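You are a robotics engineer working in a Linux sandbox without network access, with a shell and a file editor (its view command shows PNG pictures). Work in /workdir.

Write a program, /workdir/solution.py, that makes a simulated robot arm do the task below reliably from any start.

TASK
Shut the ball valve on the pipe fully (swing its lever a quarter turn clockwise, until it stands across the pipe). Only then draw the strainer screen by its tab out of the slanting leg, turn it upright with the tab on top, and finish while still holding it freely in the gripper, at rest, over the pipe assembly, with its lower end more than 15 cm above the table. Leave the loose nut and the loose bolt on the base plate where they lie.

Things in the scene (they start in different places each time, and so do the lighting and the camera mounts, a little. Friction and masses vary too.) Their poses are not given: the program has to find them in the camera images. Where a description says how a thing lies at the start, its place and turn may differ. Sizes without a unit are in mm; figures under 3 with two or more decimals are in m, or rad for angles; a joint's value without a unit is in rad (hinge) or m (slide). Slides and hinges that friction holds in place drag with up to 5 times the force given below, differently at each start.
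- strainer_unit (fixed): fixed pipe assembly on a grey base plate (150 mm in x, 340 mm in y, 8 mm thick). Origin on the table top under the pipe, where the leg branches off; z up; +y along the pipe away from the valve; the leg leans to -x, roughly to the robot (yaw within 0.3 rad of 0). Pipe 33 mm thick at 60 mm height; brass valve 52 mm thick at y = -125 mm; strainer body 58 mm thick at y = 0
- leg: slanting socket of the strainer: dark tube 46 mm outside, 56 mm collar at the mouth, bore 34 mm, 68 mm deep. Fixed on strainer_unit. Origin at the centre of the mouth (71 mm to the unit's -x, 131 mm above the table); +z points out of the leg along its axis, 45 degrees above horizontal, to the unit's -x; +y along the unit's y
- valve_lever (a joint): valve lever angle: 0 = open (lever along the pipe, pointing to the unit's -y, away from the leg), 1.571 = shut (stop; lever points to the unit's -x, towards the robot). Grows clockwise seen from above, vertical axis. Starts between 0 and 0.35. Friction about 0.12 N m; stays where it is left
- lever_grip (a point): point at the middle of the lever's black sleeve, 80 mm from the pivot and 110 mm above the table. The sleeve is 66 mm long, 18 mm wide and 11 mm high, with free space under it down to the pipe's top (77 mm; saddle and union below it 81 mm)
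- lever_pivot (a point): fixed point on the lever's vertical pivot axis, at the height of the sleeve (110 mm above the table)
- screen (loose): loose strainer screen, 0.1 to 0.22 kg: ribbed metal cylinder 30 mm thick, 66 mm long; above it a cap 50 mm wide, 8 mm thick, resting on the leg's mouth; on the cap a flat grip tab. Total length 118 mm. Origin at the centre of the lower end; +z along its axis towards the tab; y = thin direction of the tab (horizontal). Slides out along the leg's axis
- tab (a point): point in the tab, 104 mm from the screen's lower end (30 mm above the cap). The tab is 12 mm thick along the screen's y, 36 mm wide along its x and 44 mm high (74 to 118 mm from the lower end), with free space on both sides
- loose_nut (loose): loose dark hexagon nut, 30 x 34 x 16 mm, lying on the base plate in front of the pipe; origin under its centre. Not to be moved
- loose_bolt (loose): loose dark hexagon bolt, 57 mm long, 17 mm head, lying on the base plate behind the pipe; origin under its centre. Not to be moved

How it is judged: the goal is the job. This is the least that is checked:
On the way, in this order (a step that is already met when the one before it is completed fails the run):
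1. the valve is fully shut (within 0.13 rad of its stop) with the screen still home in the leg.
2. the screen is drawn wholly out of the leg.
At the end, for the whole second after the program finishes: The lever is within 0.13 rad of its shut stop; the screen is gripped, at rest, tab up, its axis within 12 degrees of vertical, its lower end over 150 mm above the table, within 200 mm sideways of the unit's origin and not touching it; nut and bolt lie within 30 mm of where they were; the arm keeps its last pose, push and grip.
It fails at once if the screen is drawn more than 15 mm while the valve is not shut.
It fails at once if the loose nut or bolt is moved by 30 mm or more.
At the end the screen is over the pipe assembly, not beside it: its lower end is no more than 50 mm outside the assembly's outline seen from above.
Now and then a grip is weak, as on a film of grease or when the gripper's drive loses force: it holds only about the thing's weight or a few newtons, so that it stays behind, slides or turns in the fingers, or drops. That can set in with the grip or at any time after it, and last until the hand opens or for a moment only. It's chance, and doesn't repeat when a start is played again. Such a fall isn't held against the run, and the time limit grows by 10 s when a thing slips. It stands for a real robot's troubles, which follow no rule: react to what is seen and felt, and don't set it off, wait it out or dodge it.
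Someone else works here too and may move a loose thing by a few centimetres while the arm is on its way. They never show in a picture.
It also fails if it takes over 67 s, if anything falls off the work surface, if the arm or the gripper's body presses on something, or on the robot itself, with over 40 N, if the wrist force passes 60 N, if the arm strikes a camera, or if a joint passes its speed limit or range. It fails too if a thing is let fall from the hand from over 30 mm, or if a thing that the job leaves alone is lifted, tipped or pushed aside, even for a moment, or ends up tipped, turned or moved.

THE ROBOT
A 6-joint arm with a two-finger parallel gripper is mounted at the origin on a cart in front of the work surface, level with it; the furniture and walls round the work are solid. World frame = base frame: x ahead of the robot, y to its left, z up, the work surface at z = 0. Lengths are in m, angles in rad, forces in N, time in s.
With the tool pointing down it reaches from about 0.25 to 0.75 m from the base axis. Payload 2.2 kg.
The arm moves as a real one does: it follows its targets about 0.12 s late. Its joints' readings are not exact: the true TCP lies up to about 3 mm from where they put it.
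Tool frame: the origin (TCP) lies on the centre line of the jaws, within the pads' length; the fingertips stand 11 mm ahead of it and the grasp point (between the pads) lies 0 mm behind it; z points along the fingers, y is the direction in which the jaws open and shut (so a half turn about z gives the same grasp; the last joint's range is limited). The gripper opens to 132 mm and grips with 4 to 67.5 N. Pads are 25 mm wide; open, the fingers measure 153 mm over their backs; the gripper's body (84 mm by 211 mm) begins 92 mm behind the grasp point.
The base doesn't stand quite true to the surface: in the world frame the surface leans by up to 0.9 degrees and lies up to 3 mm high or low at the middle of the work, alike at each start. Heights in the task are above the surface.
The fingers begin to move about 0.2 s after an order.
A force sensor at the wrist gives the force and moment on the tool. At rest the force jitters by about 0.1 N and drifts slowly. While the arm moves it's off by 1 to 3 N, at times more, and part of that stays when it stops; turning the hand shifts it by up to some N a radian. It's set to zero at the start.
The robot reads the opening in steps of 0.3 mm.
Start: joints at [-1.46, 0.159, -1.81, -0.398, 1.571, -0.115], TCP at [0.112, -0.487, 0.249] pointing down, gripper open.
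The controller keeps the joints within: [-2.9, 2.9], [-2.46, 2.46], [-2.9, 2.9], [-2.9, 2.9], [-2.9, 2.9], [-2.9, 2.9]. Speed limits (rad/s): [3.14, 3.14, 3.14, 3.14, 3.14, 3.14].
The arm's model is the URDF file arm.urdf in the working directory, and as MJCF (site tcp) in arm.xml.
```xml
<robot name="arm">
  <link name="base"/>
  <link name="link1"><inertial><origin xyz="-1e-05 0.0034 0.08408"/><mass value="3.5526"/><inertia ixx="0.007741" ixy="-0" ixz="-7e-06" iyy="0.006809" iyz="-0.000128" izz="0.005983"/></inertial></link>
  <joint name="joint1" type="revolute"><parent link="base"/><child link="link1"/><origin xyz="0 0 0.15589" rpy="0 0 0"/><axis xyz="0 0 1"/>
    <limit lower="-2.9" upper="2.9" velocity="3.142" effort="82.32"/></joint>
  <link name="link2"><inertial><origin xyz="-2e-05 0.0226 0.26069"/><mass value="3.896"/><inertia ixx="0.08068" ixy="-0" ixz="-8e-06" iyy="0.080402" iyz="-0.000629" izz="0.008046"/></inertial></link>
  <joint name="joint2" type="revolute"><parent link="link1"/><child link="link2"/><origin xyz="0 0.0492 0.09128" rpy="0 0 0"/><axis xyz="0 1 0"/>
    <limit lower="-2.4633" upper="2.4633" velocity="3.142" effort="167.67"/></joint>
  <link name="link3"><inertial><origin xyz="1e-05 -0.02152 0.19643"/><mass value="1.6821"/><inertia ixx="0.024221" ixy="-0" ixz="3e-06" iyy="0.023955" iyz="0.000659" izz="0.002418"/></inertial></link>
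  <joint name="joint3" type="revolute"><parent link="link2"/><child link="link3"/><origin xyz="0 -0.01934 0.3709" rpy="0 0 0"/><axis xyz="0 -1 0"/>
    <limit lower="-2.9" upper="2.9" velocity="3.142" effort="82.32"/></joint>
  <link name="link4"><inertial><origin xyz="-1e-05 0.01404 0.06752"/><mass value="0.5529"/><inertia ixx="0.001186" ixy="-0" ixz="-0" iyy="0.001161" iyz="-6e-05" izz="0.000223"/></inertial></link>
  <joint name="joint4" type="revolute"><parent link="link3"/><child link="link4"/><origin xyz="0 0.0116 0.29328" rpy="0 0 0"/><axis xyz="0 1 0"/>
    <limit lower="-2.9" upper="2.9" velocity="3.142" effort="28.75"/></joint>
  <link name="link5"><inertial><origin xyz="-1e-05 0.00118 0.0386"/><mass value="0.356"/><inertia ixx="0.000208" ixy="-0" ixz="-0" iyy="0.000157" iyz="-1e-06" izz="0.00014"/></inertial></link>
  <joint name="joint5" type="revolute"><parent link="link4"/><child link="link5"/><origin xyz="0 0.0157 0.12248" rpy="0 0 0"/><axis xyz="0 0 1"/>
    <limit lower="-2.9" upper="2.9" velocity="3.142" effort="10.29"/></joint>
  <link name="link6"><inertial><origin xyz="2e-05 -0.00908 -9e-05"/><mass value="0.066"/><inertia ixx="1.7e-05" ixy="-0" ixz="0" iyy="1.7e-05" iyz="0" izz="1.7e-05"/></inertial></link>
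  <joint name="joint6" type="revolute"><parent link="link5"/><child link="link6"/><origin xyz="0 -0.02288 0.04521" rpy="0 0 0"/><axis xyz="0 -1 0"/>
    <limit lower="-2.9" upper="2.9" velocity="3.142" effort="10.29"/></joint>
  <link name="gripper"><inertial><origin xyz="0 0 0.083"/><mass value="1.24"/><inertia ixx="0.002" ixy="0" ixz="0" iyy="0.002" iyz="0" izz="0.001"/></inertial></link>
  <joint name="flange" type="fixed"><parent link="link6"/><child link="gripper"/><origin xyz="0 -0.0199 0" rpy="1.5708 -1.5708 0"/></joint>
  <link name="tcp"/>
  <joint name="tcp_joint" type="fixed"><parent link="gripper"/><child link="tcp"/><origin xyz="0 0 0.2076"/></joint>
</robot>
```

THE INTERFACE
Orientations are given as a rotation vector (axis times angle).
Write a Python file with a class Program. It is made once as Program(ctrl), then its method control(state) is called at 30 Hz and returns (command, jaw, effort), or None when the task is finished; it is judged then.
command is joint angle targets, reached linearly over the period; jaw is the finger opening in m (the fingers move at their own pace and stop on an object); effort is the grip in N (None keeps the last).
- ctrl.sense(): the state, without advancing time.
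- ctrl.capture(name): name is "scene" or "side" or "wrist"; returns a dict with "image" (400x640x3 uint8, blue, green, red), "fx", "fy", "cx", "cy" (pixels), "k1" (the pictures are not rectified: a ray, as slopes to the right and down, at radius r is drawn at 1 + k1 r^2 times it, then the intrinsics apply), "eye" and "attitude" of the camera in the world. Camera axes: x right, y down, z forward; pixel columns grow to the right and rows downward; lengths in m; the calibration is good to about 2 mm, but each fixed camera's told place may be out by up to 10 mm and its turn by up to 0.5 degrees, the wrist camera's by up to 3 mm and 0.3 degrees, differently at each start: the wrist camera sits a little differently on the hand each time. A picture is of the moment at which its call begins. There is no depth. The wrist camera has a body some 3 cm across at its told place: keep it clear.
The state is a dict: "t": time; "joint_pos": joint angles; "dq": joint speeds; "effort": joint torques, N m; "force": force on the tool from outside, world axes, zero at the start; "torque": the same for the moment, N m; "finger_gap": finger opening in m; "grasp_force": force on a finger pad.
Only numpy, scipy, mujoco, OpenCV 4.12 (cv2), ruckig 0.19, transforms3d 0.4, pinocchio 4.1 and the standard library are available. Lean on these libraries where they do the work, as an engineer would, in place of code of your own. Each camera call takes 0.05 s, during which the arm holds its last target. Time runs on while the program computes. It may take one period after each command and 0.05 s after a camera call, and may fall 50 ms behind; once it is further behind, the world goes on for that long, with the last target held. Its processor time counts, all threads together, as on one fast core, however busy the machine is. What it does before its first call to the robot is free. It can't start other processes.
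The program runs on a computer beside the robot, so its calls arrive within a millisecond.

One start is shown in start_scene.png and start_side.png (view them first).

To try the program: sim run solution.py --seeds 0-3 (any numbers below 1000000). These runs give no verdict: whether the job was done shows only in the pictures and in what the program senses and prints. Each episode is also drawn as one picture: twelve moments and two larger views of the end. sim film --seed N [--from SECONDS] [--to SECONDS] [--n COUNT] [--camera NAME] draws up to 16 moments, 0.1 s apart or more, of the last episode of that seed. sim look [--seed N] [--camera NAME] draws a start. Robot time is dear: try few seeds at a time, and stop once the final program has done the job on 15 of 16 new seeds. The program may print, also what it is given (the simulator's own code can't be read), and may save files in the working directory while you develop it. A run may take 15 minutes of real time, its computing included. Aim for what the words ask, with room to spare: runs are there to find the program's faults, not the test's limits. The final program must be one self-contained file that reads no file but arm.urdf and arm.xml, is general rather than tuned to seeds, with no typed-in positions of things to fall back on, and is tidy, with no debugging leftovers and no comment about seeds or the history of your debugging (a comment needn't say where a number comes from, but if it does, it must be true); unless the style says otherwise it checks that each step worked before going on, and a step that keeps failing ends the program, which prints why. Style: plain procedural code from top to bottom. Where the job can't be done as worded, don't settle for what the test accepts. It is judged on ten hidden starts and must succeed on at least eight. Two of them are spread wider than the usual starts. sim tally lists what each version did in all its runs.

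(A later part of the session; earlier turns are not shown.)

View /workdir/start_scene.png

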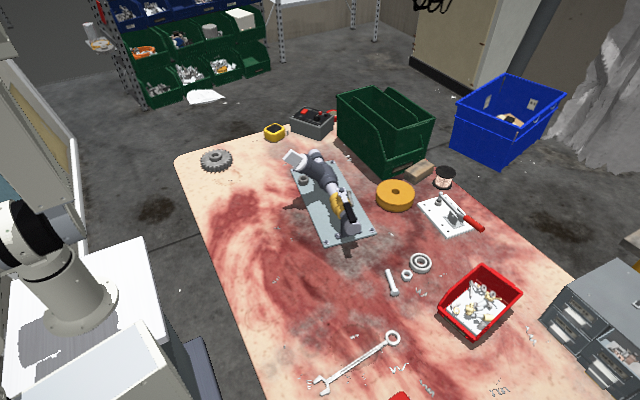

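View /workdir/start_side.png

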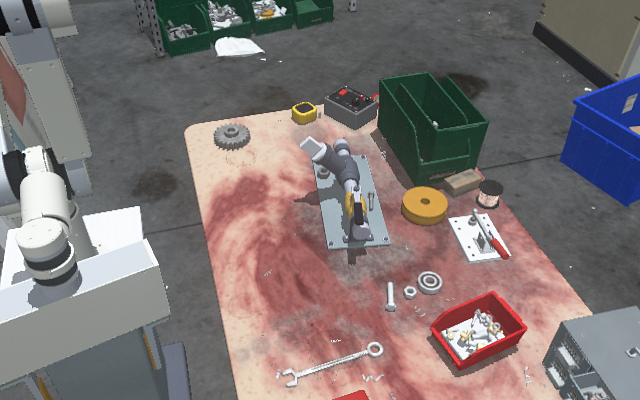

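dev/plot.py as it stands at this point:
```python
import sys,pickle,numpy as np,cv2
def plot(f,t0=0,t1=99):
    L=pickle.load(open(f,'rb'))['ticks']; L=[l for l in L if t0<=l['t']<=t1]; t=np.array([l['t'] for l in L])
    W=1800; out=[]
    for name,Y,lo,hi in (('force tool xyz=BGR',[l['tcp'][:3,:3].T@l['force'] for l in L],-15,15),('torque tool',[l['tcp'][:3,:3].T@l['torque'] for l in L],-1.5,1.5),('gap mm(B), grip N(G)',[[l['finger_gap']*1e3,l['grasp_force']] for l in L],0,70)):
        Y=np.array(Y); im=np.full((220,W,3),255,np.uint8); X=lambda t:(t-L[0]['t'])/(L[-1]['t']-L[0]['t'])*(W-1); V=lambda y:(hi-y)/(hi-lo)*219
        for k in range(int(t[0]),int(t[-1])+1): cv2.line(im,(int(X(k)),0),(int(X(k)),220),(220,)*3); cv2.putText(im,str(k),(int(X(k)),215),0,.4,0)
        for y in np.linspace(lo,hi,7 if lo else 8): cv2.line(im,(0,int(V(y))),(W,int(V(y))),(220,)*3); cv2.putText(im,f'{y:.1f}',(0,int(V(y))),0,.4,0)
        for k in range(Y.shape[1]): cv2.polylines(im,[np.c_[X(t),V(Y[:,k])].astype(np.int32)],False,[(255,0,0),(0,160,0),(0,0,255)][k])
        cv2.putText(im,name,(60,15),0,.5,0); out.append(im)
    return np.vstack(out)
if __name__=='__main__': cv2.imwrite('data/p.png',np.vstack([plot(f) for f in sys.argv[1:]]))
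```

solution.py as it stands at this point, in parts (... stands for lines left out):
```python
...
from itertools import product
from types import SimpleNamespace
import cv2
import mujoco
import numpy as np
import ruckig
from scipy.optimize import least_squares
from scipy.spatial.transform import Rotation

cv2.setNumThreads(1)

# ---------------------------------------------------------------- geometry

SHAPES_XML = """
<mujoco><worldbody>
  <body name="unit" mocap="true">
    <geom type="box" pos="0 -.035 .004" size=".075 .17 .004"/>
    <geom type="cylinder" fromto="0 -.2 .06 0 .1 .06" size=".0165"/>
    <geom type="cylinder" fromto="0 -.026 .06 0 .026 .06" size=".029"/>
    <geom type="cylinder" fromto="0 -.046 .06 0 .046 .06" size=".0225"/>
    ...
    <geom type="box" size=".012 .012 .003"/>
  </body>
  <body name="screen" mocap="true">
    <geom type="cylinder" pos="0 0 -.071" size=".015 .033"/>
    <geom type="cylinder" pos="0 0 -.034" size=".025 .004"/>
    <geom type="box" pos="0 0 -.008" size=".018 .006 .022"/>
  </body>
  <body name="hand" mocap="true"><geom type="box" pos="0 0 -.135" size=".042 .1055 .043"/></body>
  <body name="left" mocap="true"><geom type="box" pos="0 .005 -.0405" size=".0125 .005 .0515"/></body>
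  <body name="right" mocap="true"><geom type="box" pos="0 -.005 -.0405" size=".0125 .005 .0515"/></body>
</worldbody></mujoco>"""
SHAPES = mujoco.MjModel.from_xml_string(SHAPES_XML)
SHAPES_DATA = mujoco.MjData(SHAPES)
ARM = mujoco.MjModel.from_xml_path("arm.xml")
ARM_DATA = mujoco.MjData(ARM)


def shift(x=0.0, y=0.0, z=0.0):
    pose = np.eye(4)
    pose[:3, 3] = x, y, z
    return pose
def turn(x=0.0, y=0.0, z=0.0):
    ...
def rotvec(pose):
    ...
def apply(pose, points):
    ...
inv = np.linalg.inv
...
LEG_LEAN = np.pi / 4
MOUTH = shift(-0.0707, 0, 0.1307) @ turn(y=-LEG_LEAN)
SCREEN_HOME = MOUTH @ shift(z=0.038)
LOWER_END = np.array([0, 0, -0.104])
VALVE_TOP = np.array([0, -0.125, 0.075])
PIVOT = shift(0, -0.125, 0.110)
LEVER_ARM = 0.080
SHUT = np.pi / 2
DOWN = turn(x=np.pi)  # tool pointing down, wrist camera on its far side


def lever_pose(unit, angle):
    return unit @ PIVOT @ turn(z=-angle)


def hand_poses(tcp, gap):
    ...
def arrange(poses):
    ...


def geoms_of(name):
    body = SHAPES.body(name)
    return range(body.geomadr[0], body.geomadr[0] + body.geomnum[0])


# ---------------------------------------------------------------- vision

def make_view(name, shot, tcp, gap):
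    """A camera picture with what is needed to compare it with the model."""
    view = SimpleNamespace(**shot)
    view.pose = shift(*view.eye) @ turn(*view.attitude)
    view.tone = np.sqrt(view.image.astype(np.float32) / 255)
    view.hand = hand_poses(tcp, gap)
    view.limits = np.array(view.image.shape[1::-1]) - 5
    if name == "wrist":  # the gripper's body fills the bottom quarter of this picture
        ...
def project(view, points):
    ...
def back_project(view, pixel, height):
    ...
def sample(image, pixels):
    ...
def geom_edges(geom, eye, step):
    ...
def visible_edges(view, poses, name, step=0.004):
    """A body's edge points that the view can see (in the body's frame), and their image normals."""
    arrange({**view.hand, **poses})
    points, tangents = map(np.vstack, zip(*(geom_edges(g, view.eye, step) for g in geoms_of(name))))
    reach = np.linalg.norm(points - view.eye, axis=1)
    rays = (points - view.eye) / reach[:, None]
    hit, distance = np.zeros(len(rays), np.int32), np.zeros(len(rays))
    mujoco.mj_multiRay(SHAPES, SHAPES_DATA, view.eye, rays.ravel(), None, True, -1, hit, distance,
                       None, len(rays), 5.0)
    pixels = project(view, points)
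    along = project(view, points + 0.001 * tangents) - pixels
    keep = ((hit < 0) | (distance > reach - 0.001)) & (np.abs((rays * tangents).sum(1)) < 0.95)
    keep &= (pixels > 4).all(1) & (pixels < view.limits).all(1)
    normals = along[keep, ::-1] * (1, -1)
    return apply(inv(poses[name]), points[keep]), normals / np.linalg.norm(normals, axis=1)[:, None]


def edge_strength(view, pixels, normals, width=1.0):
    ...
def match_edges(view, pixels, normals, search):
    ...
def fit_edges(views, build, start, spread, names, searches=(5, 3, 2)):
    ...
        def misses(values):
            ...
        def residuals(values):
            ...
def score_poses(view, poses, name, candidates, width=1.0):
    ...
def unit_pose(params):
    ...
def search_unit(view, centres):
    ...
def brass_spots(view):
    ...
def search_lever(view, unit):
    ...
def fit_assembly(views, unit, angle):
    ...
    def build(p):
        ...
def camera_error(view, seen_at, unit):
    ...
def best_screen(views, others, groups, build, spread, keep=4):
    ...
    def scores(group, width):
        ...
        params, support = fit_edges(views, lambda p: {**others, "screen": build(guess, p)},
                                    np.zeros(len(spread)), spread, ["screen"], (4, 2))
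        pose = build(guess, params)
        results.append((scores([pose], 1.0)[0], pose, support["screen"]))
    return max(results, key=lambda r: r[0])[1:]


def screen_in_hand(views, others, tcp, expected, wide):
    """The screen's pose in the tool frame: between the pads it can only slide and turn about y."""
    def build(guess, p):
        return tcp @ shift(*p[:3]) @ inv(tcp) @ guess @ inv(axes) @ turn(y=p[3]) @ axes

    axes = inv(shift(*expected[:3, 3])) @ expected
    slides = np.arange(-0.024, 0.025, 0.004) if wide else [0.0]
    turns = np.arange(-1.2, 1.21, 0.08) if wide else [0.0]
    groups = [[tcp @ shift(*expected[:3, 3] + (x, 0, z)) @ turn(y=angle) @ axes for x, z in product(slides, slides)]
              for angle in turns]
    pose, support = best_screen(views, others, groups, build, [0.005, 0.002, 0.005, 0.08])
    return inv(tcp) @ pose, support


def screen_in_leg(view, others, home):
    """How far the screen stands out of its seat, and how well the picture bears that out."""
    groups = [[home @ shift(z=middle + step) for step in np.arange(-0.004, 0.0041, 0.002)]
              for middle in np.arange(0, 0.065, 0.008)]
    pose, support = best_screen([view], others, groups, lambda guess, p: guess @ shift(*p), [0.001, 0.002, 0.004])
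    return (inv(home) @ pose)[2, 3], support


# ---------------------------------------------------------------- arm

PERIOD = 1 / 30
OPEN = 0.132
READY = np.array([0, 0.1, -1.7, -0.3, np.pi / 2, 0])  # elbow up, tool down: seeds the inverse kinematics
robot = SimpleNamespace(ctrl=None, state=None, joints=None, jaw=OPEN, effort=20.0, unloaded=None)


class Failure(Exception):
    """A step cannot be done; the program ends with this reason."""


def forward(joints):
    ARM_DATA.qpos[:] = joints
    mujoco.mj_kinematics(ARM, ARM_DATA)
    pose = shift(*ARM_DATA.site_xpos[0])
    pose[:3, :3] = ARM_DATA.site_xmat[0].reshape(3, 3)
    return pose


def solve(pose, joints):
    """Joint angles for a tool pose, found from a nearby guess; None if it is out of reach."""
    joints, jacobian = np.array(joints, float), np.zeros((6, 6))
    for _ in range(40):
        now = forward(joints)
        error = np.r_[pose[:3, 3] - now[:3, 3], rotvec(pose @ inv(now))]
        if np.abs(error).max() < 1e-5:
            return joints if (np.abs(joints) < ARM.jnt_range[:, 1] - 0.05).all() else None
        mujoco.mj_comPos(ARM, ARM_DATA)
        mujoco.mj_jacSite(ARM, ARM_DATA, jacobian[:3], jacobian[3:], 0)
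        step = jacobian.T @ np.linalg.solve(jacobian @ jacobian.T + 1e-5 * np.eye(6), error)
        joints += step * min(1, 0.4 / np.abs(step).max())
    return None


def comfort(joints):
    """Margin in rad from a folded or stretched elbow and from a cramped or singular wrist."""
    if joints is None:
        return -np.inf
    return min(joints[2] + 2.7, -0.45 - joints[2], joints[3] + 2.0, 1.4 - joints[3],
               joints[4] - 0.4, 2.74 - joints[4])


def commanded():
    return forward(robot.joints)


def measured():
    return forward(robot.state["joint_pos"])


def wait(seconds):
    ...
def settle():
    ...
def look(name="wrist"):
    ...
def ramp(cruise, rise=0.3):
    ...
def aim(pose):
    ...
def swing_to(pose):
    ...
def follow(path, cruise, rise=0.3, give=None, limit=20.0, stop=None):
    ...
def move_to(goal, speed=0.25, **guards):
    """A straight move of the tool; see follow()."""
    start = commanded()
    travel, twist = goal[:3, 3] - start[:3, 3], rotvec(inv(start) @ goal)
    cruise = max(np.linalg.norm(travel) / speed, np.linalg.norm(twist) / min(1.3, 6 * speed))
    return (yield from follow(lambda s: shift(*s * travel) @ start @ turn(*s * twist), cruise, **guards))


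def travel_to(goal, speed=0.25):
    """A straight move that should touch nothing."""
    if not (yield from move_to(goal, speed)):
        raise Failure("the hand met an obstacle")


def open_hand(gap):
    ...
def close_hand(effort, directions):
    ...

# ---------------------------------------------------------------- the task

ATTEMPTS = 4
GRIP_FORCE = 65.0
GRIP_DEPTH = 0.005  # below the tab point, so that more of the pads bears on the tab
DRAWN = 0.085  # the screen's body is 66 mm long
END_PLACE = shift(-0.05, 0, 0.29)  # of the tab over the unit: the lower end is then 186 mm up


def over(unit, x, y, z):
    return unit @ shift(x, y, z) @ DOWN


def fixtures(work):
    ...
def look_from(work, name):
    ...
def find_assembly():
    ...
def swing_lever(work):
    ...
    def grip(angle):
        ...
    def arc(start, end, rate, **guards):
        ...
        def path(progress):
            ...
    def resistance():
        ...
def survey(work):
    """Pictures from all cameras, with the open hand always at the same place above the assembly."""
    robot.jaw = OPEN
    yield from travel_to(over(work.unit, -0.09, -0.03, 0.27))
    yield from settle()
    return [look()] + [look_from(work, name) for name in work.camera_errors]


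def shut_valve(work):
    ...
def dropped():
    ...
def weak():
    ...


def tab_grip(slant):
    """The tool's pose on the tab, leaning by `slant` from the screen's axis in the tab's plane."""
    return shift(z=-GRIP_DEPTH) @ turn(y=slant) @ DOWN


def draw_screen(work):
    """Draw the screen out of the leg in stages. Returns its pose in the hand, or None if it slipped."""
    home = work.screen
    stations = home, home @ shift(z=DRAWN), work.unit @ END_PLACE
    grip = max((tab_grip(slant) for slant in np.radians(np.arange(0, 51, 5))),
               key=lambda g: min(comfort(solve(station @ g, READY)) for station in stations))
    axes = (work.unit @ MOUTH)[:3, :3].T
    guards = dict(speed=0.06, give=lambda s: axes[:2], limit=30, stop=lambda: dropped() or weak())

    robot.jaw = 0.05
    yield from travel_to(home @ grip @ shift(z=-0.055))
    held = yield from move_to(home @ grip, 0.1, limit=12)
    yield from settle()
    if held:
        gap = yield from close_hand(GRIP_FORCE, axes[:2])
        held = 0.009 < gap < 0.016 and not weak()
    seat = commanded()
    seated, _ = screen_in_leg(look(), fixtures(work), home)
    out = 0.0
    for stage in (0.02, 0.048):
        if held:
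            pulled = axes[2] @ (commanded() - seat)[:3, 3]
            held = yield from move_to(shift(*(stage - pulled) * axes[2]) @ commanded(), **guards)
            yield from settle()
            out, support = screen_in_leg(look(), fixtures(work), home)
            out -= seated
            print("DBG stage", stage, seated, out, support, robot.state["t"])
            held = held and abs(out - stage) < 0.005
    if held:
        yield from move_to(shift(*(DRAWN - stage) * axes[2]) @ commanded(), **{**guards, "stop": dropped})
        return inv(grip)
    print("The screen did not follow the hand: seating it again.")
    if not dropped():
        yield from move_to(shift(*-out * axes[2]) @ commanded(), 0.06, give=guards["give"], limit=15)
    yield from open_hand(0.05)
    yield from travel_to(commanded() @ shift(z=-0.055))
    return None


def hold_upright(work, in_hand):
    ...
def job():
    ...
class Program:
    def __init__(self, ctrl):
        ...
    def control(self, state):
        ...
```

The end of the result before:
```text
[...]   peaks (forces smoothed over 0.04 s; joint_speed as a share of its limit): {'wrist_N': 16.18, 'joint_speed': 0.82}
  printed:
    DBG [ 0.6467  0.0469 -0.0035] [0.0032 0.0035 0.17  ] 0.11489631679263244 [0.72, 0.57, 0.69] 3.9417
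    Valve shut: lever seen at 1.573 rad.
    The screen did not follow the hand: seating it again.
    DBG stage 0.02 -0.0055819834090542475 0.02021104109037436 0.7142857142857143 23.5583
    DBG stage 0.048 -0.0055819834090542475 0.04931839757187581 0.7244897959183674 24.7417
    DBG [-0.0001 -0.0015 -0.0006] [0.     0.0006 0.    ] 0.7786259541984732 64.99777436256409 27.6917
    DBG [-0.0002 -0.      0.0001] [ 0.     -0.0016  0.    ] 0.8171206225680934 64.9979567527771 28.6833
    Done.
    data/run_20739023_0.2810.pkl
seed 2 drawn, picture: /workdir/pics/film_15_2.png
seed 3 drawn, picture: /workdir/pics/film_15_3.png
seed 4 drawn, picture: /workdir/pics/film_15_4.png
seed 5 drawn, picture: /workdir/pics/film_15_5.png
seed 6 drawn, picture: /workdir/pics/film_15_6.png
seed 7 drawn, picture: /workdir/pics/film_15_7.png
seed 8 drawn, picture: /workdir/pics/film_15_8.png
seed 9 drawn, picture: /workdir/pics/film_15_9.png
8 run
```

```bash
cd /workdir; python3 - <<'E'
import sys,glob; sys.path.insert(0,'dev'); from plot import *
cv2.imwrite('data/p.png',np.vstack([plot(glob.glob(f'data/run_{k}*')[0],6,24) for k in ('20700429','20717269','20739023')]))
L=pickle.load(open(glob.glob('data/run_20673691*')[0],'rb'))['ticks']
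for l in L[-25::3]: print(l['t'],l['joint_pos'].round(2),l['dq'].round(2),l['tcp'][:3,3].round(3))
E
```

View /workdir/data/p.png

```text
14.1083 [ 0.07  0.38 -1.46 -0.27  1.57  0.32] [0.24 0.04 0.34 0.26 0.   0.19] [0.582 0.099 0.264]
14.2083 [ 0.09  0.38 -1.44 -0.25  1.57  0.33] [0.12 0.06 0.16 0.13 0.   0.1 ] [0.583 0.11  0.269]
14.3083 [ 0.1   0.39 -1.43 -0.24  1.57  0.34] [ 0.02  0.04  0.03  0.04 -0.    0.03] [0.583 0.114 0.269]
14.4083 [ 0.1   0.39 -1.43 -0.24  1.57  0.34] [ 0.    0.02 -0.    0.01  0.    0.01] [0.583 0.114 0.267]
14.5083 [ 0.1   0.39 -1.43 -0.24  1.57  0.34] [-0.    0.01  0.    0.   -0.    0.  ] [0.583 0.114 0.267]
14.9083 [ 0.1   0.39 -1.43 -0.24  1.57  0.34] [-0.  0.  0.  0.  0.  0.] [0.583 0.114 0.266]
15.0083 [ 0.1   0.39 -1.43 -0.25  1.57  0.34] [ 0.03 -0.   -0.17 -0.36 -0.01  0.05] [0.584 0.114 0.266]
15.1083 [ 0.1   0.38 -1.48 -0.32  1.56  0.35] [ 0.11 -0.18 -0.8  -1.06 -0.17  0.15] [0.585 0.116 0.261]
15.2083 [ 0.12  0.36 -1.59 -0.47  1.53  0.37] [ 0.24 -0.27 -1.37 -1.95 -0.33  0.25] [0.583 0.12  0.253]
```

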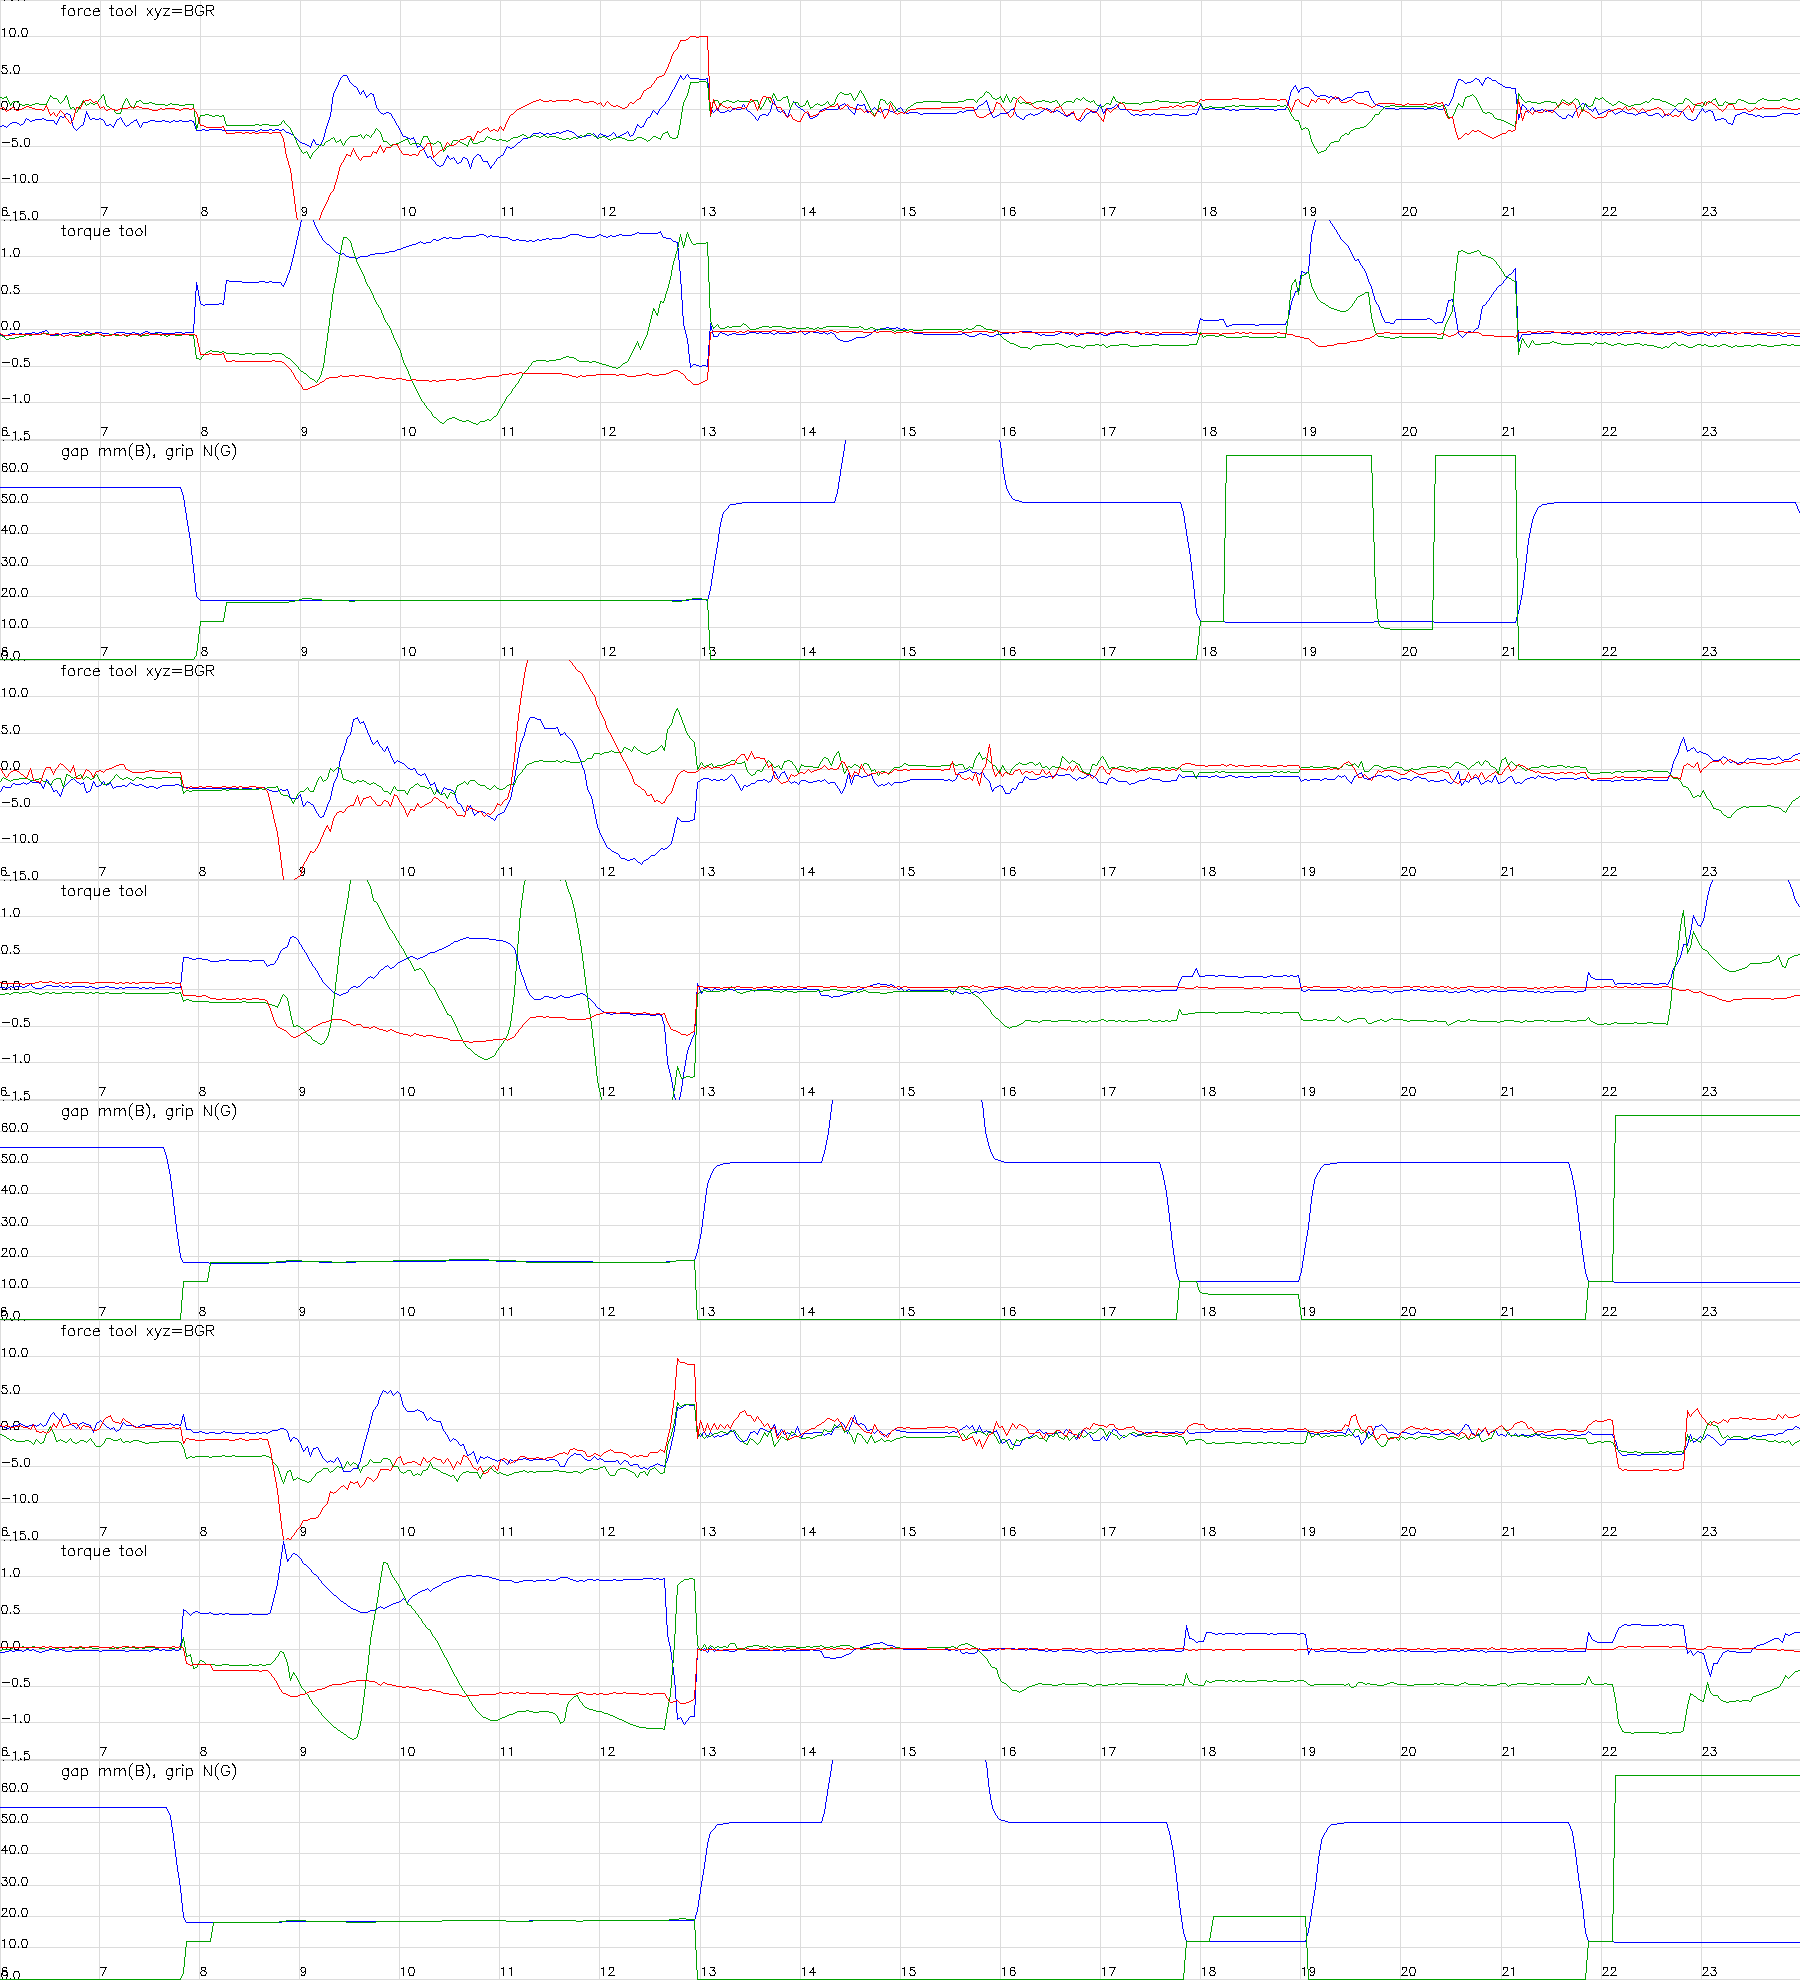

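```bash
cd /workdir; python3 - <<'E'
s=open('dev/a_head.py').read()
s=s.replace('''  <body name="hand" mocap="true"><geom type="box" pos="0 0 -.135" size=".042 .1055 .043"/></body>
''','''  <body name="hand" mocap="true">
    <geom type="box" pos="0 0 -.15" size=".042 .1055 .058"/>
    <geom type="box" pos="0 0 -.17" size=".095 .045 .05"/>
  </body>
  <body name="wrist" mocap="true"><geom type="sphere" size=".08"/></body>
  <body name="table" mocap="true"><geom type="box" pos="0 0 -.05" size="1 1 .05"/></body>
  <body name="small parts" mocap="true"><geom type="box" pos="0 -.035 .016" size=".075 .17 .009"/></body>
''').replace('SHAPES_XML = """','''# "hand" includes the camera; "small parts" is the layer over the plate in which nut and bolt lie.
SHAPES_XML = """''')
s=s.replace('''

# ---------------------------------------------------------------- vision
''','''

def distance(names, others):
    """The least distance between two sets of arranged bodies, up to 20 mm."""
    return min(mujoco.mj_geomDistance(SHAPES, SHAPES_DATA, a, b, 0.02, None)
               for name, other in product(names, others) for a, b in product(geoms_of(name), geoms_of(other)))


# ---------------------------------------------------------------- vision
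''')
s=s.replace("    hit, distance = np.zeros","    hit, depth = np.zeros").replace("-1, hit, distance,","-1, hit, depth,").replace("(distance > reach","(depth > reach")
s=s[:s.index("def screen_in_hand")]+'''def screen_in_hand(views, others, tcp, expected, wide):
    """The screen's pose in the tool frame: between the pads it can only slide and turn about y."""
    axes = inv(shift(*expected[:3, 3])) @ expected

    def build(guess, p):
        return tcp @ shift(*p[:3]) @ inv(tcp) @ guess @ inv(axes) @ turn(y=p[3]) @ axes

    slides = np.linspace(-0.024, 0.024, 13) if wide else [0.0]
    turns = np.linspace(-1.2, 1.2, 31) if wide else [0.0]
    offsets = np.array([tcp @ shift(*expected[:3, 3] + (x, 0, z)) for x, z in product(slides, slides)])
    groups = [offsets @ turn(y=angle) @ axes for angle in turns]
    pose, support = best_screen(views, others, groups, build, [0.005, 0.002, 0.005, 0.08])
    return inv(tcp) @ pose, support


def screen_in_leg(view, others, home, rolls=(0.0,)):
    """How far the screen stands out of its seat, and how well the picture bears that out."""
    groups = [[home @ shift(z=middle + step) @ turn(z=roll) for step in np.linspace(-0.004, 0.004, 5)]
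              for middle, roll in product(np.arange(0, 0.065, 0.008), rolls)]
    pose, support = best_screen([view], others, groups, lambda guess, p: guess @ shift(*p), [0.001, 0.002, 0.004])
    return (inv(home) @ pose)[2, 3], support


def screen_near(views, others, guesses):
    """The free screen's pose, searched around the given guesses at any roll about its axis."""
    grid = np.linspace(-0.008, 0.008, 5)
    offsets = np.array([shift(x, y) for x, y in product(grid, grid)])
    groups = [offsets @ guess @ turn(z=roll) for guess, roll in product(guesses, ROLLS)]
    return best_screen(views, others, groups, lambda guess, p: shift(*p[:3]) @ guess @ turn(*p[3:]),
                       [0.006, 0.006, 0.006, 0.1, 0.1, 0.3], keep=6)


def new_metal(before, after):
    """A soft mask of the colourless things that are new in a view."""
    old, new = (cv2.GaussianBlur(view.tone, (0, 0), 0.8) for view in (before, after))
    change = np.abs(new - old * np.median(new[::8, ::8] / (old[::8, ::8] + 1e-3))).max(2)
    colourless = new.min(2) > 0.86 * new.max(2)
    mask = cv2.morphologyEx(((change > 0.035) & colourless).astype(np.float32), cv2.MORPH_CLOSE, np.ones((3, 3)))
    return cv2.GaussianBlur(mask, (0, 0), 1.5)


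def resting_guesses(before, after, unit, count=16):
    """Poses of a fallen screen, touching table or plate, that best cover what is new in the views."""
    masks = [new_metal(*pair) for pair in zip(before, after)]

    def cover(points):
        return np.mean([sample(mask, project(view, points)).mean(1) for view, mask in zip(after, masks)], axis=0)

    grid = np.arange(-0.45, 0.45, 0.006)
    floor = np.array([(x, y, 0) for x, y in product(grid, grid)])
    column = np.outer([0.015, 0.025, 0.04], [0, 0, 1])
    likely = floor[np.argsort(-cover(apply(unit, floor[:, None] + column)))[:500]]
    likely[(np.abs(likely[:, 0]) < 0.075) & (np.abs(likely[:, 1] + 0.035) < 0.17), 2] = 0.008

    middle = -0.045
    ring = np.c_[np.cos(np.arange(8) * np.pi / 4), np.sin(np.arange(8) * np.pi / 4), np.zeros(8)]
    body = np.vstack([np.outer(np.linspace(-0.1, 0.01, 16), [0, 0, 1]), 0.021 * ring + (0, 0, -0.034)])
    guesses = []
    for lean, heading in product(np.radians([0, 20, 40, 60, 81, 100, 120, 145]), np.arange(0, 2 * np.pi, 0.2)):
        lowest = min(z * np.cos(lean) - radius * np.sin(lean)
                     for z, radius in ((-0.104, 0.015), (-0.038, 0.025), (-0.03, 0.025), (0.014, 0.01)))
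        pose = turn(z=heading) @ shift(-middle * np.sin(lean), 0, -lowest) @ turn(y=lean)
        scores = cover(apply(unit, likely[:, None] + apply(pose, body)))
        guesses.append((scores.max(), unit @ shift(*likely[scores.argmax()]) @ pose))
        if lean == 0:
            guesses = guesses[:1]
    return [pose for _, pose in sorted(guesses, key=lambda g: -g[0])[:count]]
'''
s=s.replace("SHUT = np.pi / 2\n","SHUT = np.pi / 2\nROLLS = np.arange(4) * np.pi / 4  # of the screen about its axis; it looks the same after a half turn\n")
open('dev/a_head.py','w').write(s)

s=open('dev/b_motion.py').read()
s=s[:s.index("def aim(")]+'''def trace(path):
    """Joint angles at even steps along path(0..1) from the present pose; None if the arm cannot follow."""
    joints = [robot.joints]
    for progress in np.linspace(0, 1, 13)[1:]:
        joints.append(solve(path(progress), joints[-1]))
        if joints[-1] is None or np.abs(joints[-1] - joints[-2]).max() > 0.7:
            return None
    return np.array(joints)


def line(start, goal):
    travel, twist = goal[:3, 3] - start[:3, 3], rotvec(inv(start) @ goal)
    return lambda progress: shift(*progress * travel) @ start @ turn(*progress * twist)


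def swing_to(pose):
    """A free move in joint space."""
    start, goal = robot.joints, solve(pose, READY)
    if goal is None:
        raise Failure("the work is out of reach")
    for progress in ramp(np.abs(goal - start).max() / JOINT_SPEED):
        robot.joints = start + progress * (goal - start)
        yield


def follow(path, cruise, rise=0.3, give=None, limit=20.0, stop=None):
    """Move the tool along path(0..1). Returns False if `limit` newtons or stop() cut it short.

    give(progress) names the directions (rows) in which the hand yields to contact forces.
    """
    joints = trace(path)
    if joints is None:
        raise Failure("the arm cannot follow a path it needs")
    steepest = np.abs(np.diff(joints, axis=0)).max() * (len(joints) - 1)
    rest = robot.unloaded if give else robot.state["force"].copy()
    offset = np.zeros(3)
    for progress in ramp(max(cruise, steepest / JOINT_SPEED), rise):
        force = robot.state["force"] - rest
        if np.linalg.norm(force) > limit or (stop and stop()):
            robot.joints = robot.state["joint_pos"] + 0.04 * robot.state["dq"]
            return False
        if give:
            push = give(progress) @ force
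            offset += np.clip(YIELD * (push - np.clip(push, -3, 3)), -0.01, 0.01) @ give(progress) * PERIOD
        target = solve(shift(*offset) @ path(progress), robot.joints)
        if target is None:
            raise Failure("the arm ran out of reach")
        robot.joints = target
        yield
    return True


def move_to(goal, speed=0.25, **guards):
    """A straight move of the tool; see follow()."""
    start = commanded()
    travel, twist = np.linalg.norm(goal[:3, 3] - start[:3, 3]), np.linalg.norm(rotvec(inv(start) @ goal))
    return (yield from follow(line(start, goal), max(travel / speed, twist / (6 * speed)), **guards))


'''+s[s.index("def travel_to"):]
s=s.replace("OPEN = 0.132\n","JOINT_SPEED = 1.5\nYIELD = 0.0005  # m/s per newton of contact force beyond the sensor's error\nOPEN = 0.132\n")
s=s.replace("joints[4] - 0.4, 2.74 - joints[4])","joints[4] - 0.2, 2.85 - joints[4], 2.85 - abs(joints[5]))")
s=s.replace("    joints, jacobian = np.array(joints, float), np.zeros((6, 6))","    joints, jacobian = np.array(joints, float), np.zeros((6, 6))")
s=s.replace("""            return joints if (np""","""            joints = (joints + np.pi) % (2 * np.pi) - np.pi
            return joints if (np""")
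open('dev/b_motion.py','w').write(s)

s=open('dev/c_job.py').read()
s=s.replace('''END_PLACE = shift(-0.05, 0, 0.29)  # of the tab over the unit: the lower end is then 186 mm up
''','''CARRY_HEIGHT = 0.29  # of the tab; the lower end then clears the leg by 35 mm
END_PLACE = shift(-0.055, 0, CARRY_HEIGHT)  # in the unit's frame
HAND = ("hand", "left", "right", "wrist")
''')
s=s.replace('''    robot.jaw = OPEN
    yield from travel_to(over(work.unit, -0.09, -0.03, 0.27))
''','''    robot.jaw = OPEN
    yield from swing_to(over(work.unit, -0.09, -0.03, CARRY_HEIGHT))
''')
s=s[:s.index("def draw_screen")]+'''def margins(work, tcp, gap):
    """For a tool pose: the joints' margin, and the hand's distance from the fixtures and from nut and bolt."""
    joints = solve(tcp, READY)
    if joints is None:
        return -np.inf, 0.0, 0.0
    arrange({**fixtures(work), **hand_poses(tcp, gap), "wrist": shift(*ARM_DATA.body("link4").xpos),
             "table": work.unit, "small parts": work.unit})
    return comfort(joints), distance(HAND, ("unit", "lever", "table")), distance(HAND, ("small parts",))


def grip_tab(axes, grip):
    """Close on the tab. Returns the screen's pose in the hand, or None if the grip is empty or weak."""
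    gap = yield from close_hand(GRIP_FORCE, axes)
    if not 0.009 < gap < 0.042 or weak():
        return None
    return inv(grip) @ turn(z=0 if gap < 0.022 else np.pi / 2)


def draw_screen(work):
    """Draw the screen out of the leg in stages. Returns its pose in the hand, or None if it slipped."""
    home, axes = work.screen, (work.unit @ MOUTH)[:3, :3].T
    stations = home, home @ shift(z=DRAWN), work.unit @ END_PLACE
    grip = max((tab_grip(slant) for slant in np.radians(np.arange(0, 51, 5))),
               key=lambda g: min(comfort(solve(station @ g, READY)) for station in stations))

    def slide(length, stop, limit=30):
        return move_to(shift(*length * axes[2]) @ commanded(), 0.06, give=lambda s: axes[:2], limit=limit, stop=stop)

    def standing_out(rolls):
        yield from settle()
        return screen_in_leg(look(), fixtures(work), home, rolls)

    robot.jaw = 0.055
    yield from travel_to(home @ grip @ shift(z=-0.06))
    out, support = yield from standing_out(ROLLS)
    print("DBG standoff", out, support)
    if support < 0.4:
        work.in_leg = False
        return None
    pulled = out if out > 0.006 else 0.0
    in_hand = None
    if (yield from move_to(home @ shift(z=pulled) @ grip, 0.1, limit=12)):
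        yield from settle()
        in_hand = yield from grip_tab(axes[:2], grip)
    if in_hand is not None:
        roll = [rotvec(grip @ in_hand)[2]]
        out, _ = screen_in_leg(look(), fixtures(work), home, roll)
        bias = out - pulled
        for stage in (0.02, 0.046):
            moved = yield from slide(stage - pulled, lambda: dropped() or weak())
            out, support = yield from standing_out(roll)
            print("DBG stage", stage, bias, out, support, robot.state["t"])
            pulled = stage
            if not moved or abs(out - bias - stage) > 0.005 or weak():
                break
        else:
            if (yield from slide(DRAWN - pulled, dropped)):
                return in_hand
        if not dropped():
            yield from slide(-out, dropped, limit=15)
    print("The grip on the tab did not hold: letting go and trying again.")
    yield from open_hand(0.055)
    yield from travel_to(commanded() @ shift(z=-0.06))
    return None


def upright_pose(work, in_hand, places):
    """The tool pose, reached by the least joint motion, that holds the screen upright at one of the places."""
    start, options = commanded(), []
    side = (inv(work.unit) @ start @ in_hand)[:3, 1]
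    for place, yaw in product(places, np.arctan2(-side[0], side[1]) + np.arange(0, 2 * np.pi, np.pi / 8)):
        pose = work.unit @ place @ turn(z=yaw) @ inv(in_hand)
        joint_margin, clearance, _ = margins(work, pose, robot.state["finger_gap"])
        if joint_margin > 0 and clearance > 0.012:
            effort = np.abs(solve(pose, READY) - robot.joints).max()
            options.append((effort - 4 * min(joint_margin, 0.15), pose))
    for _, pose in sorted(options, key=lambda option: option[0]):
        above = shift(z=CARRY_HEIGHT - (inv(work.unit) @ pose @ in_hand)[2, 3]) @ pose
        if trace(line(start, above)) is not None:
            return above, pose
    raise Failure("the arm cannot hold the screen upright with the grip it has")


def set_down(work, in_hand):
    """Stand the screen on the table in front of the assembly and let go, for a fresh grip."""
    places = [shift(x, y, -LOWER_END[2]) for x, y in product((-0.14, -0.17, -0.2), (-0.03, 0.02, 0.07))]
    above, standing = upright_pose(work, in_hand, places)
    for goal, speed, limit in ((above, 0.15, 15), (shift(z=0.015) @ standing, 0.15, 10),
                               (shift(z=-0.008) @ standing, 0.02, 5)):
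        if not (yield from move_to(goal, speed, rise=0.4, limit=limit, stop=dropped)):
            break
    if not dropped() and (measured() @ inv(standing))[2, 3] > 0.028:
        raise Failure("the screen met an obstacle on its way down to the table")
    yield from open_hand(0.06)
    yield from travel_to(shift(z=0.05) @ commanded(), 0.15)


def hold_upright(work, in_hand):
    """Bring the screen upright over the assembly. Returns True once it is seen to rest there in a firm grip."""
    def inspect(expected, wide):
        views = [look()] + [look_from(work, name) for name in list(work.camera_errors)[:1]]
        return screen_in_hand(views, fixtures(work), measured(), expected, wide)

    for _ in range(ATTEMPTS):
        goal, _ = upright_pose(work, in_hand, [END_PLACE])
        yield from move_to(goal, 0.17, rise=0.4, stop=dropped)
        yield from settle()
        if dropped():
            break
        first, _ = inspect(in_hand, wide=True)
        yield from wait(0.2)
        print("DBG in hand", (inv(in_hand) @ first)[:3, 3], rotvec(inv(in_hand) @ first), _, robot.state["t"])
        in_hand, support = inspect(first, wide=False)
        yield
        if dropped():
            break
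        creep, screen = inv(first) @ in_hand, measured() @ in_hand
        tilt = np.arccos(min(screen[2, 2], 1))
        height = apply(inv(work.unit) @ screen, LOWER_END)[2]
        moving = np.linalg.norm(creep[:3, 3]) > 0.002 or np.linalg.norm(rotvec(creep)) > 0.03
        print("DBG creep", creep[:3, 3], rotvec(creep), support, "tilt", tilt, "h", height, inv(in_hand)[:3, 3])
        if weak() or inv(in_hand)[2, 3] > 0.012:
            print("The grip is weak or has slid to the tab's edge: setting the screen down to grip it afresh.")
            yield from set_down(work, in_hand)
            return False
        if support > 0.35 and not moving and tilt < 0.09 and height > 0.17:
            print(f"Done: screen held {np.degrees(tilt):.1f} degrees from upright, "
                  f"its lower end {1000 * height:.0f} mm above the table.")
            return True
    if not dropped():
        print("The screen will not stay upright in this grip: setting it down.")
        yield from set_down(work, in_hand)
    else:
        print("The screen fell out of the hand.")
    return False


def rise():
    here = commanded()
    if here[2, 3] < CARRY_HEIGHT - 0.01:
        return (yield from move_to(shift(z=CARRY_HEIGHT - here[2, 3]) @ here, 0.2))


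def find_screen(work):
    """Find the screen wherever it has come to rest; None if it is back in the leg or cannot be seen."""
    yield from rise()
    views = yield from survey(work)
    for _ in range(8):
        yield from wait(0.2)
        earlier, views[0] = views[0], look()
        if (new_metal(earlier, views[0]) > 0.5).sum() < 15:
            break
    views = yield from survey(work)
    others = fixtures(work)
    out, in_leg = screen_in_leg(views[0], others, work.screen, ROLLS)
    rough, support = screen_near(views, others, resting_guesses(work.before, views, work.unit))
    print("DBG rough", out, in_leg, (inv(work.unit) @ rough)[:3, 2:].T, support, robot.state["t"])
    work.in_leg = in_leg > 0.5 and out < 0.03 and in_leg > support - 0.1
    if work.in_leg:
        return None
    x, y, _ = apply(rough, LOWER_END / 2)
    views = views[:1]
    for sideways in (-0.05, 0.05):
        pose = shift(x, y, 0.235) @ turn(z=np.arctan2(y, x)) @ shift(-0.05, sideways) @ DOWN
        if comfort(solve(pose, READY)) > 0:
            yield from swing_to(pose)
            yield from settle()
            views.append(look())
    screen, support = screen_near(views, others, [rough])
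    print("DBG fine", (inv(work.unit) @ screen)[:3, 1:].T, support, robot.state["t"])
    return screen if support > 0.4 else None


def choose_grip(work, screen):
    """The best grip on a free screen's tab: (screen pose as the jaws will roll it, grip), or None."""
    level = np.arctan2(screen[2, 1], screen[2, 0]) if screen[2, 2] < 0.9 else 0.0
    yaws = np.arange(0, 2 * np.pi, np.pi / 6)
    options = []
    for slant in np.radians(np.arange(-80, 81, 10)):
        grip = tab_grip(slant)
        at_end = max(comfort(solve(work.unit @ END_PLACE @ turn(z=yaw) @ grip, READY)) for yaw in yaws)
        for half_turn, lean in product((0, np.pi), (0, -0.35, 0.35)):
            rolled = screen @ turn(z=level + half_turn + lean)
            tcp = rolled @ grip
            if at_end < 0.03 or tcp[2, 2] > -0.5:
                continue
            poses = tcp, tcp @ shift(z=-0.06), shift(z=CARRY_HEIGHT - tcp[2, 3]) @ tcp
            joint_margin, clearance, spared = np.min([margins(work, pose, 0.055) for pose in poses], axis=0)
            if joint_margin > 0.02 and clearance > 0.002:
                merit = (min(joint_margin, at_end, 0.25) + 30 * min(clearance, 0.01) + 60 * min(spared, 0.003)
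                         - 0.3 * abs(lean) - 0.1 * abs(slant - 0.5))
                options.append((merit, rolled, grip))
    return max(options, key=lambda option: option[0])[1:] if options else None


def pick_up(work):
    """Take the screen up from where it lies or stands. Returns its pose in the hand, or None."""
    screen = yield from find_screen(work)
    if screen is None:
        return None
    choice = choose_grip(work, screen)
    if choice is None:
        raise Failure("the screen lies where the hand cannot take it by its tab")
    rolled, grip = choice
    tcp = rolled @ grip
    print("DBG grip", rotvec(grip @ DOWN), solve(tcp, READY), margins(work, tcp, 0.055), robot.state["t"])
    robot.jaw = 0.055
    yield from rise()
    yield from swing_to(shift(z=CARRY_HEIGHT - tcp[2, 3]) @ tcp)
    yield from travel_to(tcp @ shift(z=-0.06))
    yield from settle()
    again, support = screen_near([look()], fixtures(work), [screen])
    print("DBG last look", again[:3, 3] - screen[:3, 3], support)
    if support < 0.3 or np.linalg.norm(again[:3, 3] - screen[:3, 3]) > 0.012:
        return None
    in_hand = None
    if (yield from move_to(tcp, 0.08, limit=10)):
        yield from settle()
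        in_hand = yield from grip_tab(tcp[:3, 1:].T, grip)
    if in_hand is not None and (yield from move_to(shift(z=0.02) @ commanded(), 0.06, stop=weak)):
        yield from rise()
        return in_hand
    print("The grip on the tab did not hold: letting go and trying again.")
    yield from open_hand(0.055)
    yield from travel_to(commanded() @ shift(z=-0.06), 0.15)
    return None


def job():
    work = yield from find_assembly()
    print("DBG", work.unit[:3, 3], rotvec(work.unit), work.angle, [round(float(v), 2) for v in work.support.values()], robot.state["t"])
    yield from shut_valve(work)
    work.in_leg = True
    for _ in range(2 * ATTEMPTS):
        in_hand = yield from (draw_screen(work) if work.in_leg else pick_up(work))
        if in_hand is not None:
            if (yield from hold_upright(work, in_hand)):
                return
            work.in_leg = False
    raise Failure("the screen could not be found and held firmly")


'''+s[s.index("class Program"):]
open('dev/c_job.py','w').write(s)
E
cat > dev/y_drop.py <<'E'


import random
_Plain = Program
_hold = hold_upright
_inj = SimpleNamespace(t=None, used=False, mode=MODE)
def hold_upright(work, in_hand):
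    if not _inj.used:
        _inj.used = True; _inj.t = robot.state["t"] + random.SystemRandom().uniform(0.0, 2.4); print("INJECT", _inj.mode, _inj.t - robot.state["t"])
    return (yield from _hold(work, in_hand))
class Program(_Plain):
    def control(self, state):
        r = super().control(state)
        if r is not None and _inj.t is not None and state["t"] > _inj.t:
            if _inj.mode == "drop" and state["t"] < _inj.t + 0.25: return r[0], 0.016, r[2]
            if _inj.mode == "weak":
                if r[1] > 0.03: _inj.t = None
                else: return r[0], r[1], 4.0
        return r
E
cat > dev/mk.sh <<'E'
cd /workdir; cat dev/a_head.py dev/b_motion.py dev/c_job.py > solution.py; cat solution.py dev/z_log.py > dev/logged.py
for m in drop weak; do (cat solution.py; sed "s/MODE/'$m'/" dev/y_drop.py; cat dev/z_log.py) > dev/inject_$m.py; done
E
sh dev/mk.sh; mv data/run_* data/old; sim run dev/inject_drop.py --seeds 2-3;  sim run dev/inject_weak.py --seeds 4
```

```text
seed 2: stopped at 67.00 s: out of time (67.0 s, 7.62 s of it while the program computed)
  peaks (forces smoothed over 0.04 s; joint_speed as a share of its limit): {'wrist_N': 17.32, 'joint_speed': 0.48}
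  printed:
    DBG [ 0.6756  0.1206 -0.0047] [-0.0033  0.0081 -0.2447] 0.33775101792269846 [0.75, 0.6, 0.68] 3.9583
    Valve shut: lever seen at 1.574 rad.
    DBG standoff -0.0030488176746618634 0.6636363636363637
    DBG stage 0.02 -0.0035977836873822278 0.013386755177532517 0.6470588235294118 19.4833
    DBG stage 0.046 -0.0035977836873822278 0.04127694988489142 0.7241379310344828 20.6333
    INJECT drop 1.1245163833958998
    The screen fell out of the hand.
    DBG rough -0.004955293263033955 0.10891089108910891 [[-0.3728  0.8246 -0.4256]
     [-0.0901  0.1955  0.018 ]] 0.2810810810810811 27.0333
    DBG fine [[ 0.4909 -0.2155 -0.8442]
     [-0.4077  0.7995 -0.4411]
     [-0.0876  0.2058  0.0229]] 0.05084745762711865 30.0
    DBG rough -0.00789314441897393 0.12962962962962962 [[-0.011   0.8648 -0.502 ]
     [-0.0542  0.1634  0.0182]] 0.26146788990825687 33.6417
    DBG fine [[ 0.6365 -0.4035 -0.6573]
     [ 0.0473  0.8711 -0.4889]
     [-0.0448  0.1558  0.0109]] 0.16666666666666666 36.6917
    DBG rough -0.007932415399704296 0.1388888888888889 [[-0.3742  0.8231 -0.4271]
     [-0.0901  0.195   0.0181]] 0.27595628415300544 40.2583
    DBG fine [[ 0.492  -0.1928 -0.849 ]
     [-0.3911  0.8223 -0.4134]
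     [-0.0866  0.2079  0.0197]] 0.048625792811839326 43.6583
    DBG rough -0.007922769916823724 0.14814814814814814 [[ 0.2039 -0.9684  0.1434]
     [-0.0498  0.125   0.0252]] 0.24232081911262798 47.3
    DBG fine [[-0.5713 -0.2888 -0.7683]
     [ 0.2046 -0.9566  0.2074]
     [-0.0514  0.1367  0.0179]] 0.06941431670281996 50.5833
    DBG rough -0.00770822320046044 0.1388888888888889 [[ 0.2456  0.5177 -0.8195]
     [-0.05    0.1427  0.0167]] 0.20967741935483872 54.0417
    DBG fine [[ 0.0315 -0.8608 -0.508 ]
     [ 0.2526  0.4986 -0.8292]
     [-0.043   0.1344  0.0258]] 0.09411764705882353 57.3417
    DBG rough -0.00783985325095432 0.12962962962962962 [[-0.0174  0.833  -0.553 ]
     [-0.0547  0.1635  0.0169]] 0.2857142857142857 60.725
    DBG fine [[ 0.9516 -0.1977 -0.2353]
     [ 0.0381  0.8357 -0.5478]
     [-0.046   0.1548  0.0022]] 0.15913978494623657 63.9583
seed 3: ran (25.59 s, 1.68 s of it while the program computed)
  peaks (forces smoothed over 0.04 s; joint_speed as a share of its limit): {'wrist_N': 16.78, 'joint_speed': 0.48}
  printed:
    DBG [ 0.5228 -0.0742 -0.0036] [0.0068 0.0129 0.0506] 0.10265139066961386 [0.77, 0.61, 0.57] 3.575
    Valve shut: lever seen at 1.578 rad.
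    DBG standoff -0.0011767383194455083 0.6513761467889908
    DBG stage 0.02 -0.001520384078674747 0.017541680489016387 0.6976744186046512 19.175
    DBG stage 0.046 -0.001520384078674747 0.044194888734123 0.6632653061224489 20.325
    INJECT drop 2.1737294141058214
    DBG in hand [-0.0005  0.0002 -0.0002] [ 0.      0.0005 -0.    ] 0.5968992248062015 24.1583
    DBG creep [ 0.0005  0.0001 -0.0006] [0.    0.011 0.   ] 0.5775193798449613 tilt 0.017524128938501495 h 0.18520865110247992 [-0.     -0.0002 -0.0042]
    Done: screen held 1.0 degrees from upright, its lower end 185 mm above the table.
    data/run_20932312_0.2626.pkl
seed 2 drawn, picture: /workdir/pics/film_17_2.png
seed 3 drawn, picture: /workdir/pics/film_17_3.png
2 run
seed 4: ran (50.04 s, 3.48 s of it while the program computed)
  peaks (forces smoothed over 0.04 s; joint_speed as a share of its limit): {'wrist_N': 21.02, 'joint_speed': 0.48}
  printed:
    DBG [ 0.6514  0.1447 -0.0058] [ 0.0008  0.0062 -0.2469] 0.34136913506574396 [0.74, 0.53, 0.63] 4.0167
    Valve shut: lever seen at 1.568 rad.
    DBG standoff -0.0029059921653872556 0.7090909090909091
    DBG stage 0.02 -0.0029233013107275163 0.01567706045347711 0.7613636363636364 19.6833
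    DBG stage 0.046 -0.0029233013107275163 0.0421196810142529 0.75 20.8333
    INJECT weak 0.17948470341562484
    DBG in hand [ 0.0025  0.     -0.0004] [-0.      0.1593 -0.    ] 0.7679324894514767 24.6917
    DBG creep [-0.0002  0.0001 -0.001 ] [0.     0.0012 0.    ] 0.7763713080168776 tilt 0.16280761530711238 h 0.18598823136067588 [-0.0016 -0.0001 -0.004 ]
    The grip is weak or has slid to the tab's edge: setting the screen down to grip it afresh.
    DBG rough -0.006930607313026027 0.15841584158415842 [[ 0.0016 -0.0273  0.9996]
     [-0.1387  0.0696  0.1063]] 0.8052516411378556 34.2583
    DBG fine [[-0.4392 -0.8983 -0.0103]
     [ 0.0088 -0.0158  0.9998]
     [-0.1386  0.0704  0.1037]] 0.6862745098039216 37.75
    DBG grip [-0.      0.5236  0.    ] [ 0.5276  0.6796 -1.9386 -1.2366  1.1017 -1.9558] (np.float64(0.7613733567835765), 0.02, 0.02) 37.75
    DBG last look [ 0.0024 -0.0024 -0.0011] 0.9
    DBG in hand [-0.0017  0.0001  0.002 ] [0.     0.0164 0.    ] 0.7945736434108527 48.6083
    DBG creep [ 0.0002  0.     -0.0003] [-0.      0.0068 -0.    ] 0.8031496062992126 tilt 0.017873643138848375 h 0.18786651292088602 [ 0.0016 -0.0002 -0.0067]
    Done: screen held 1.0 degrees from upright, its lower end 188 mm above the table.
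    data/run_21063447_0.2696.pkl
seed 4 drawn, picture: /workdir/pics/film_18_4.png
1 run
```

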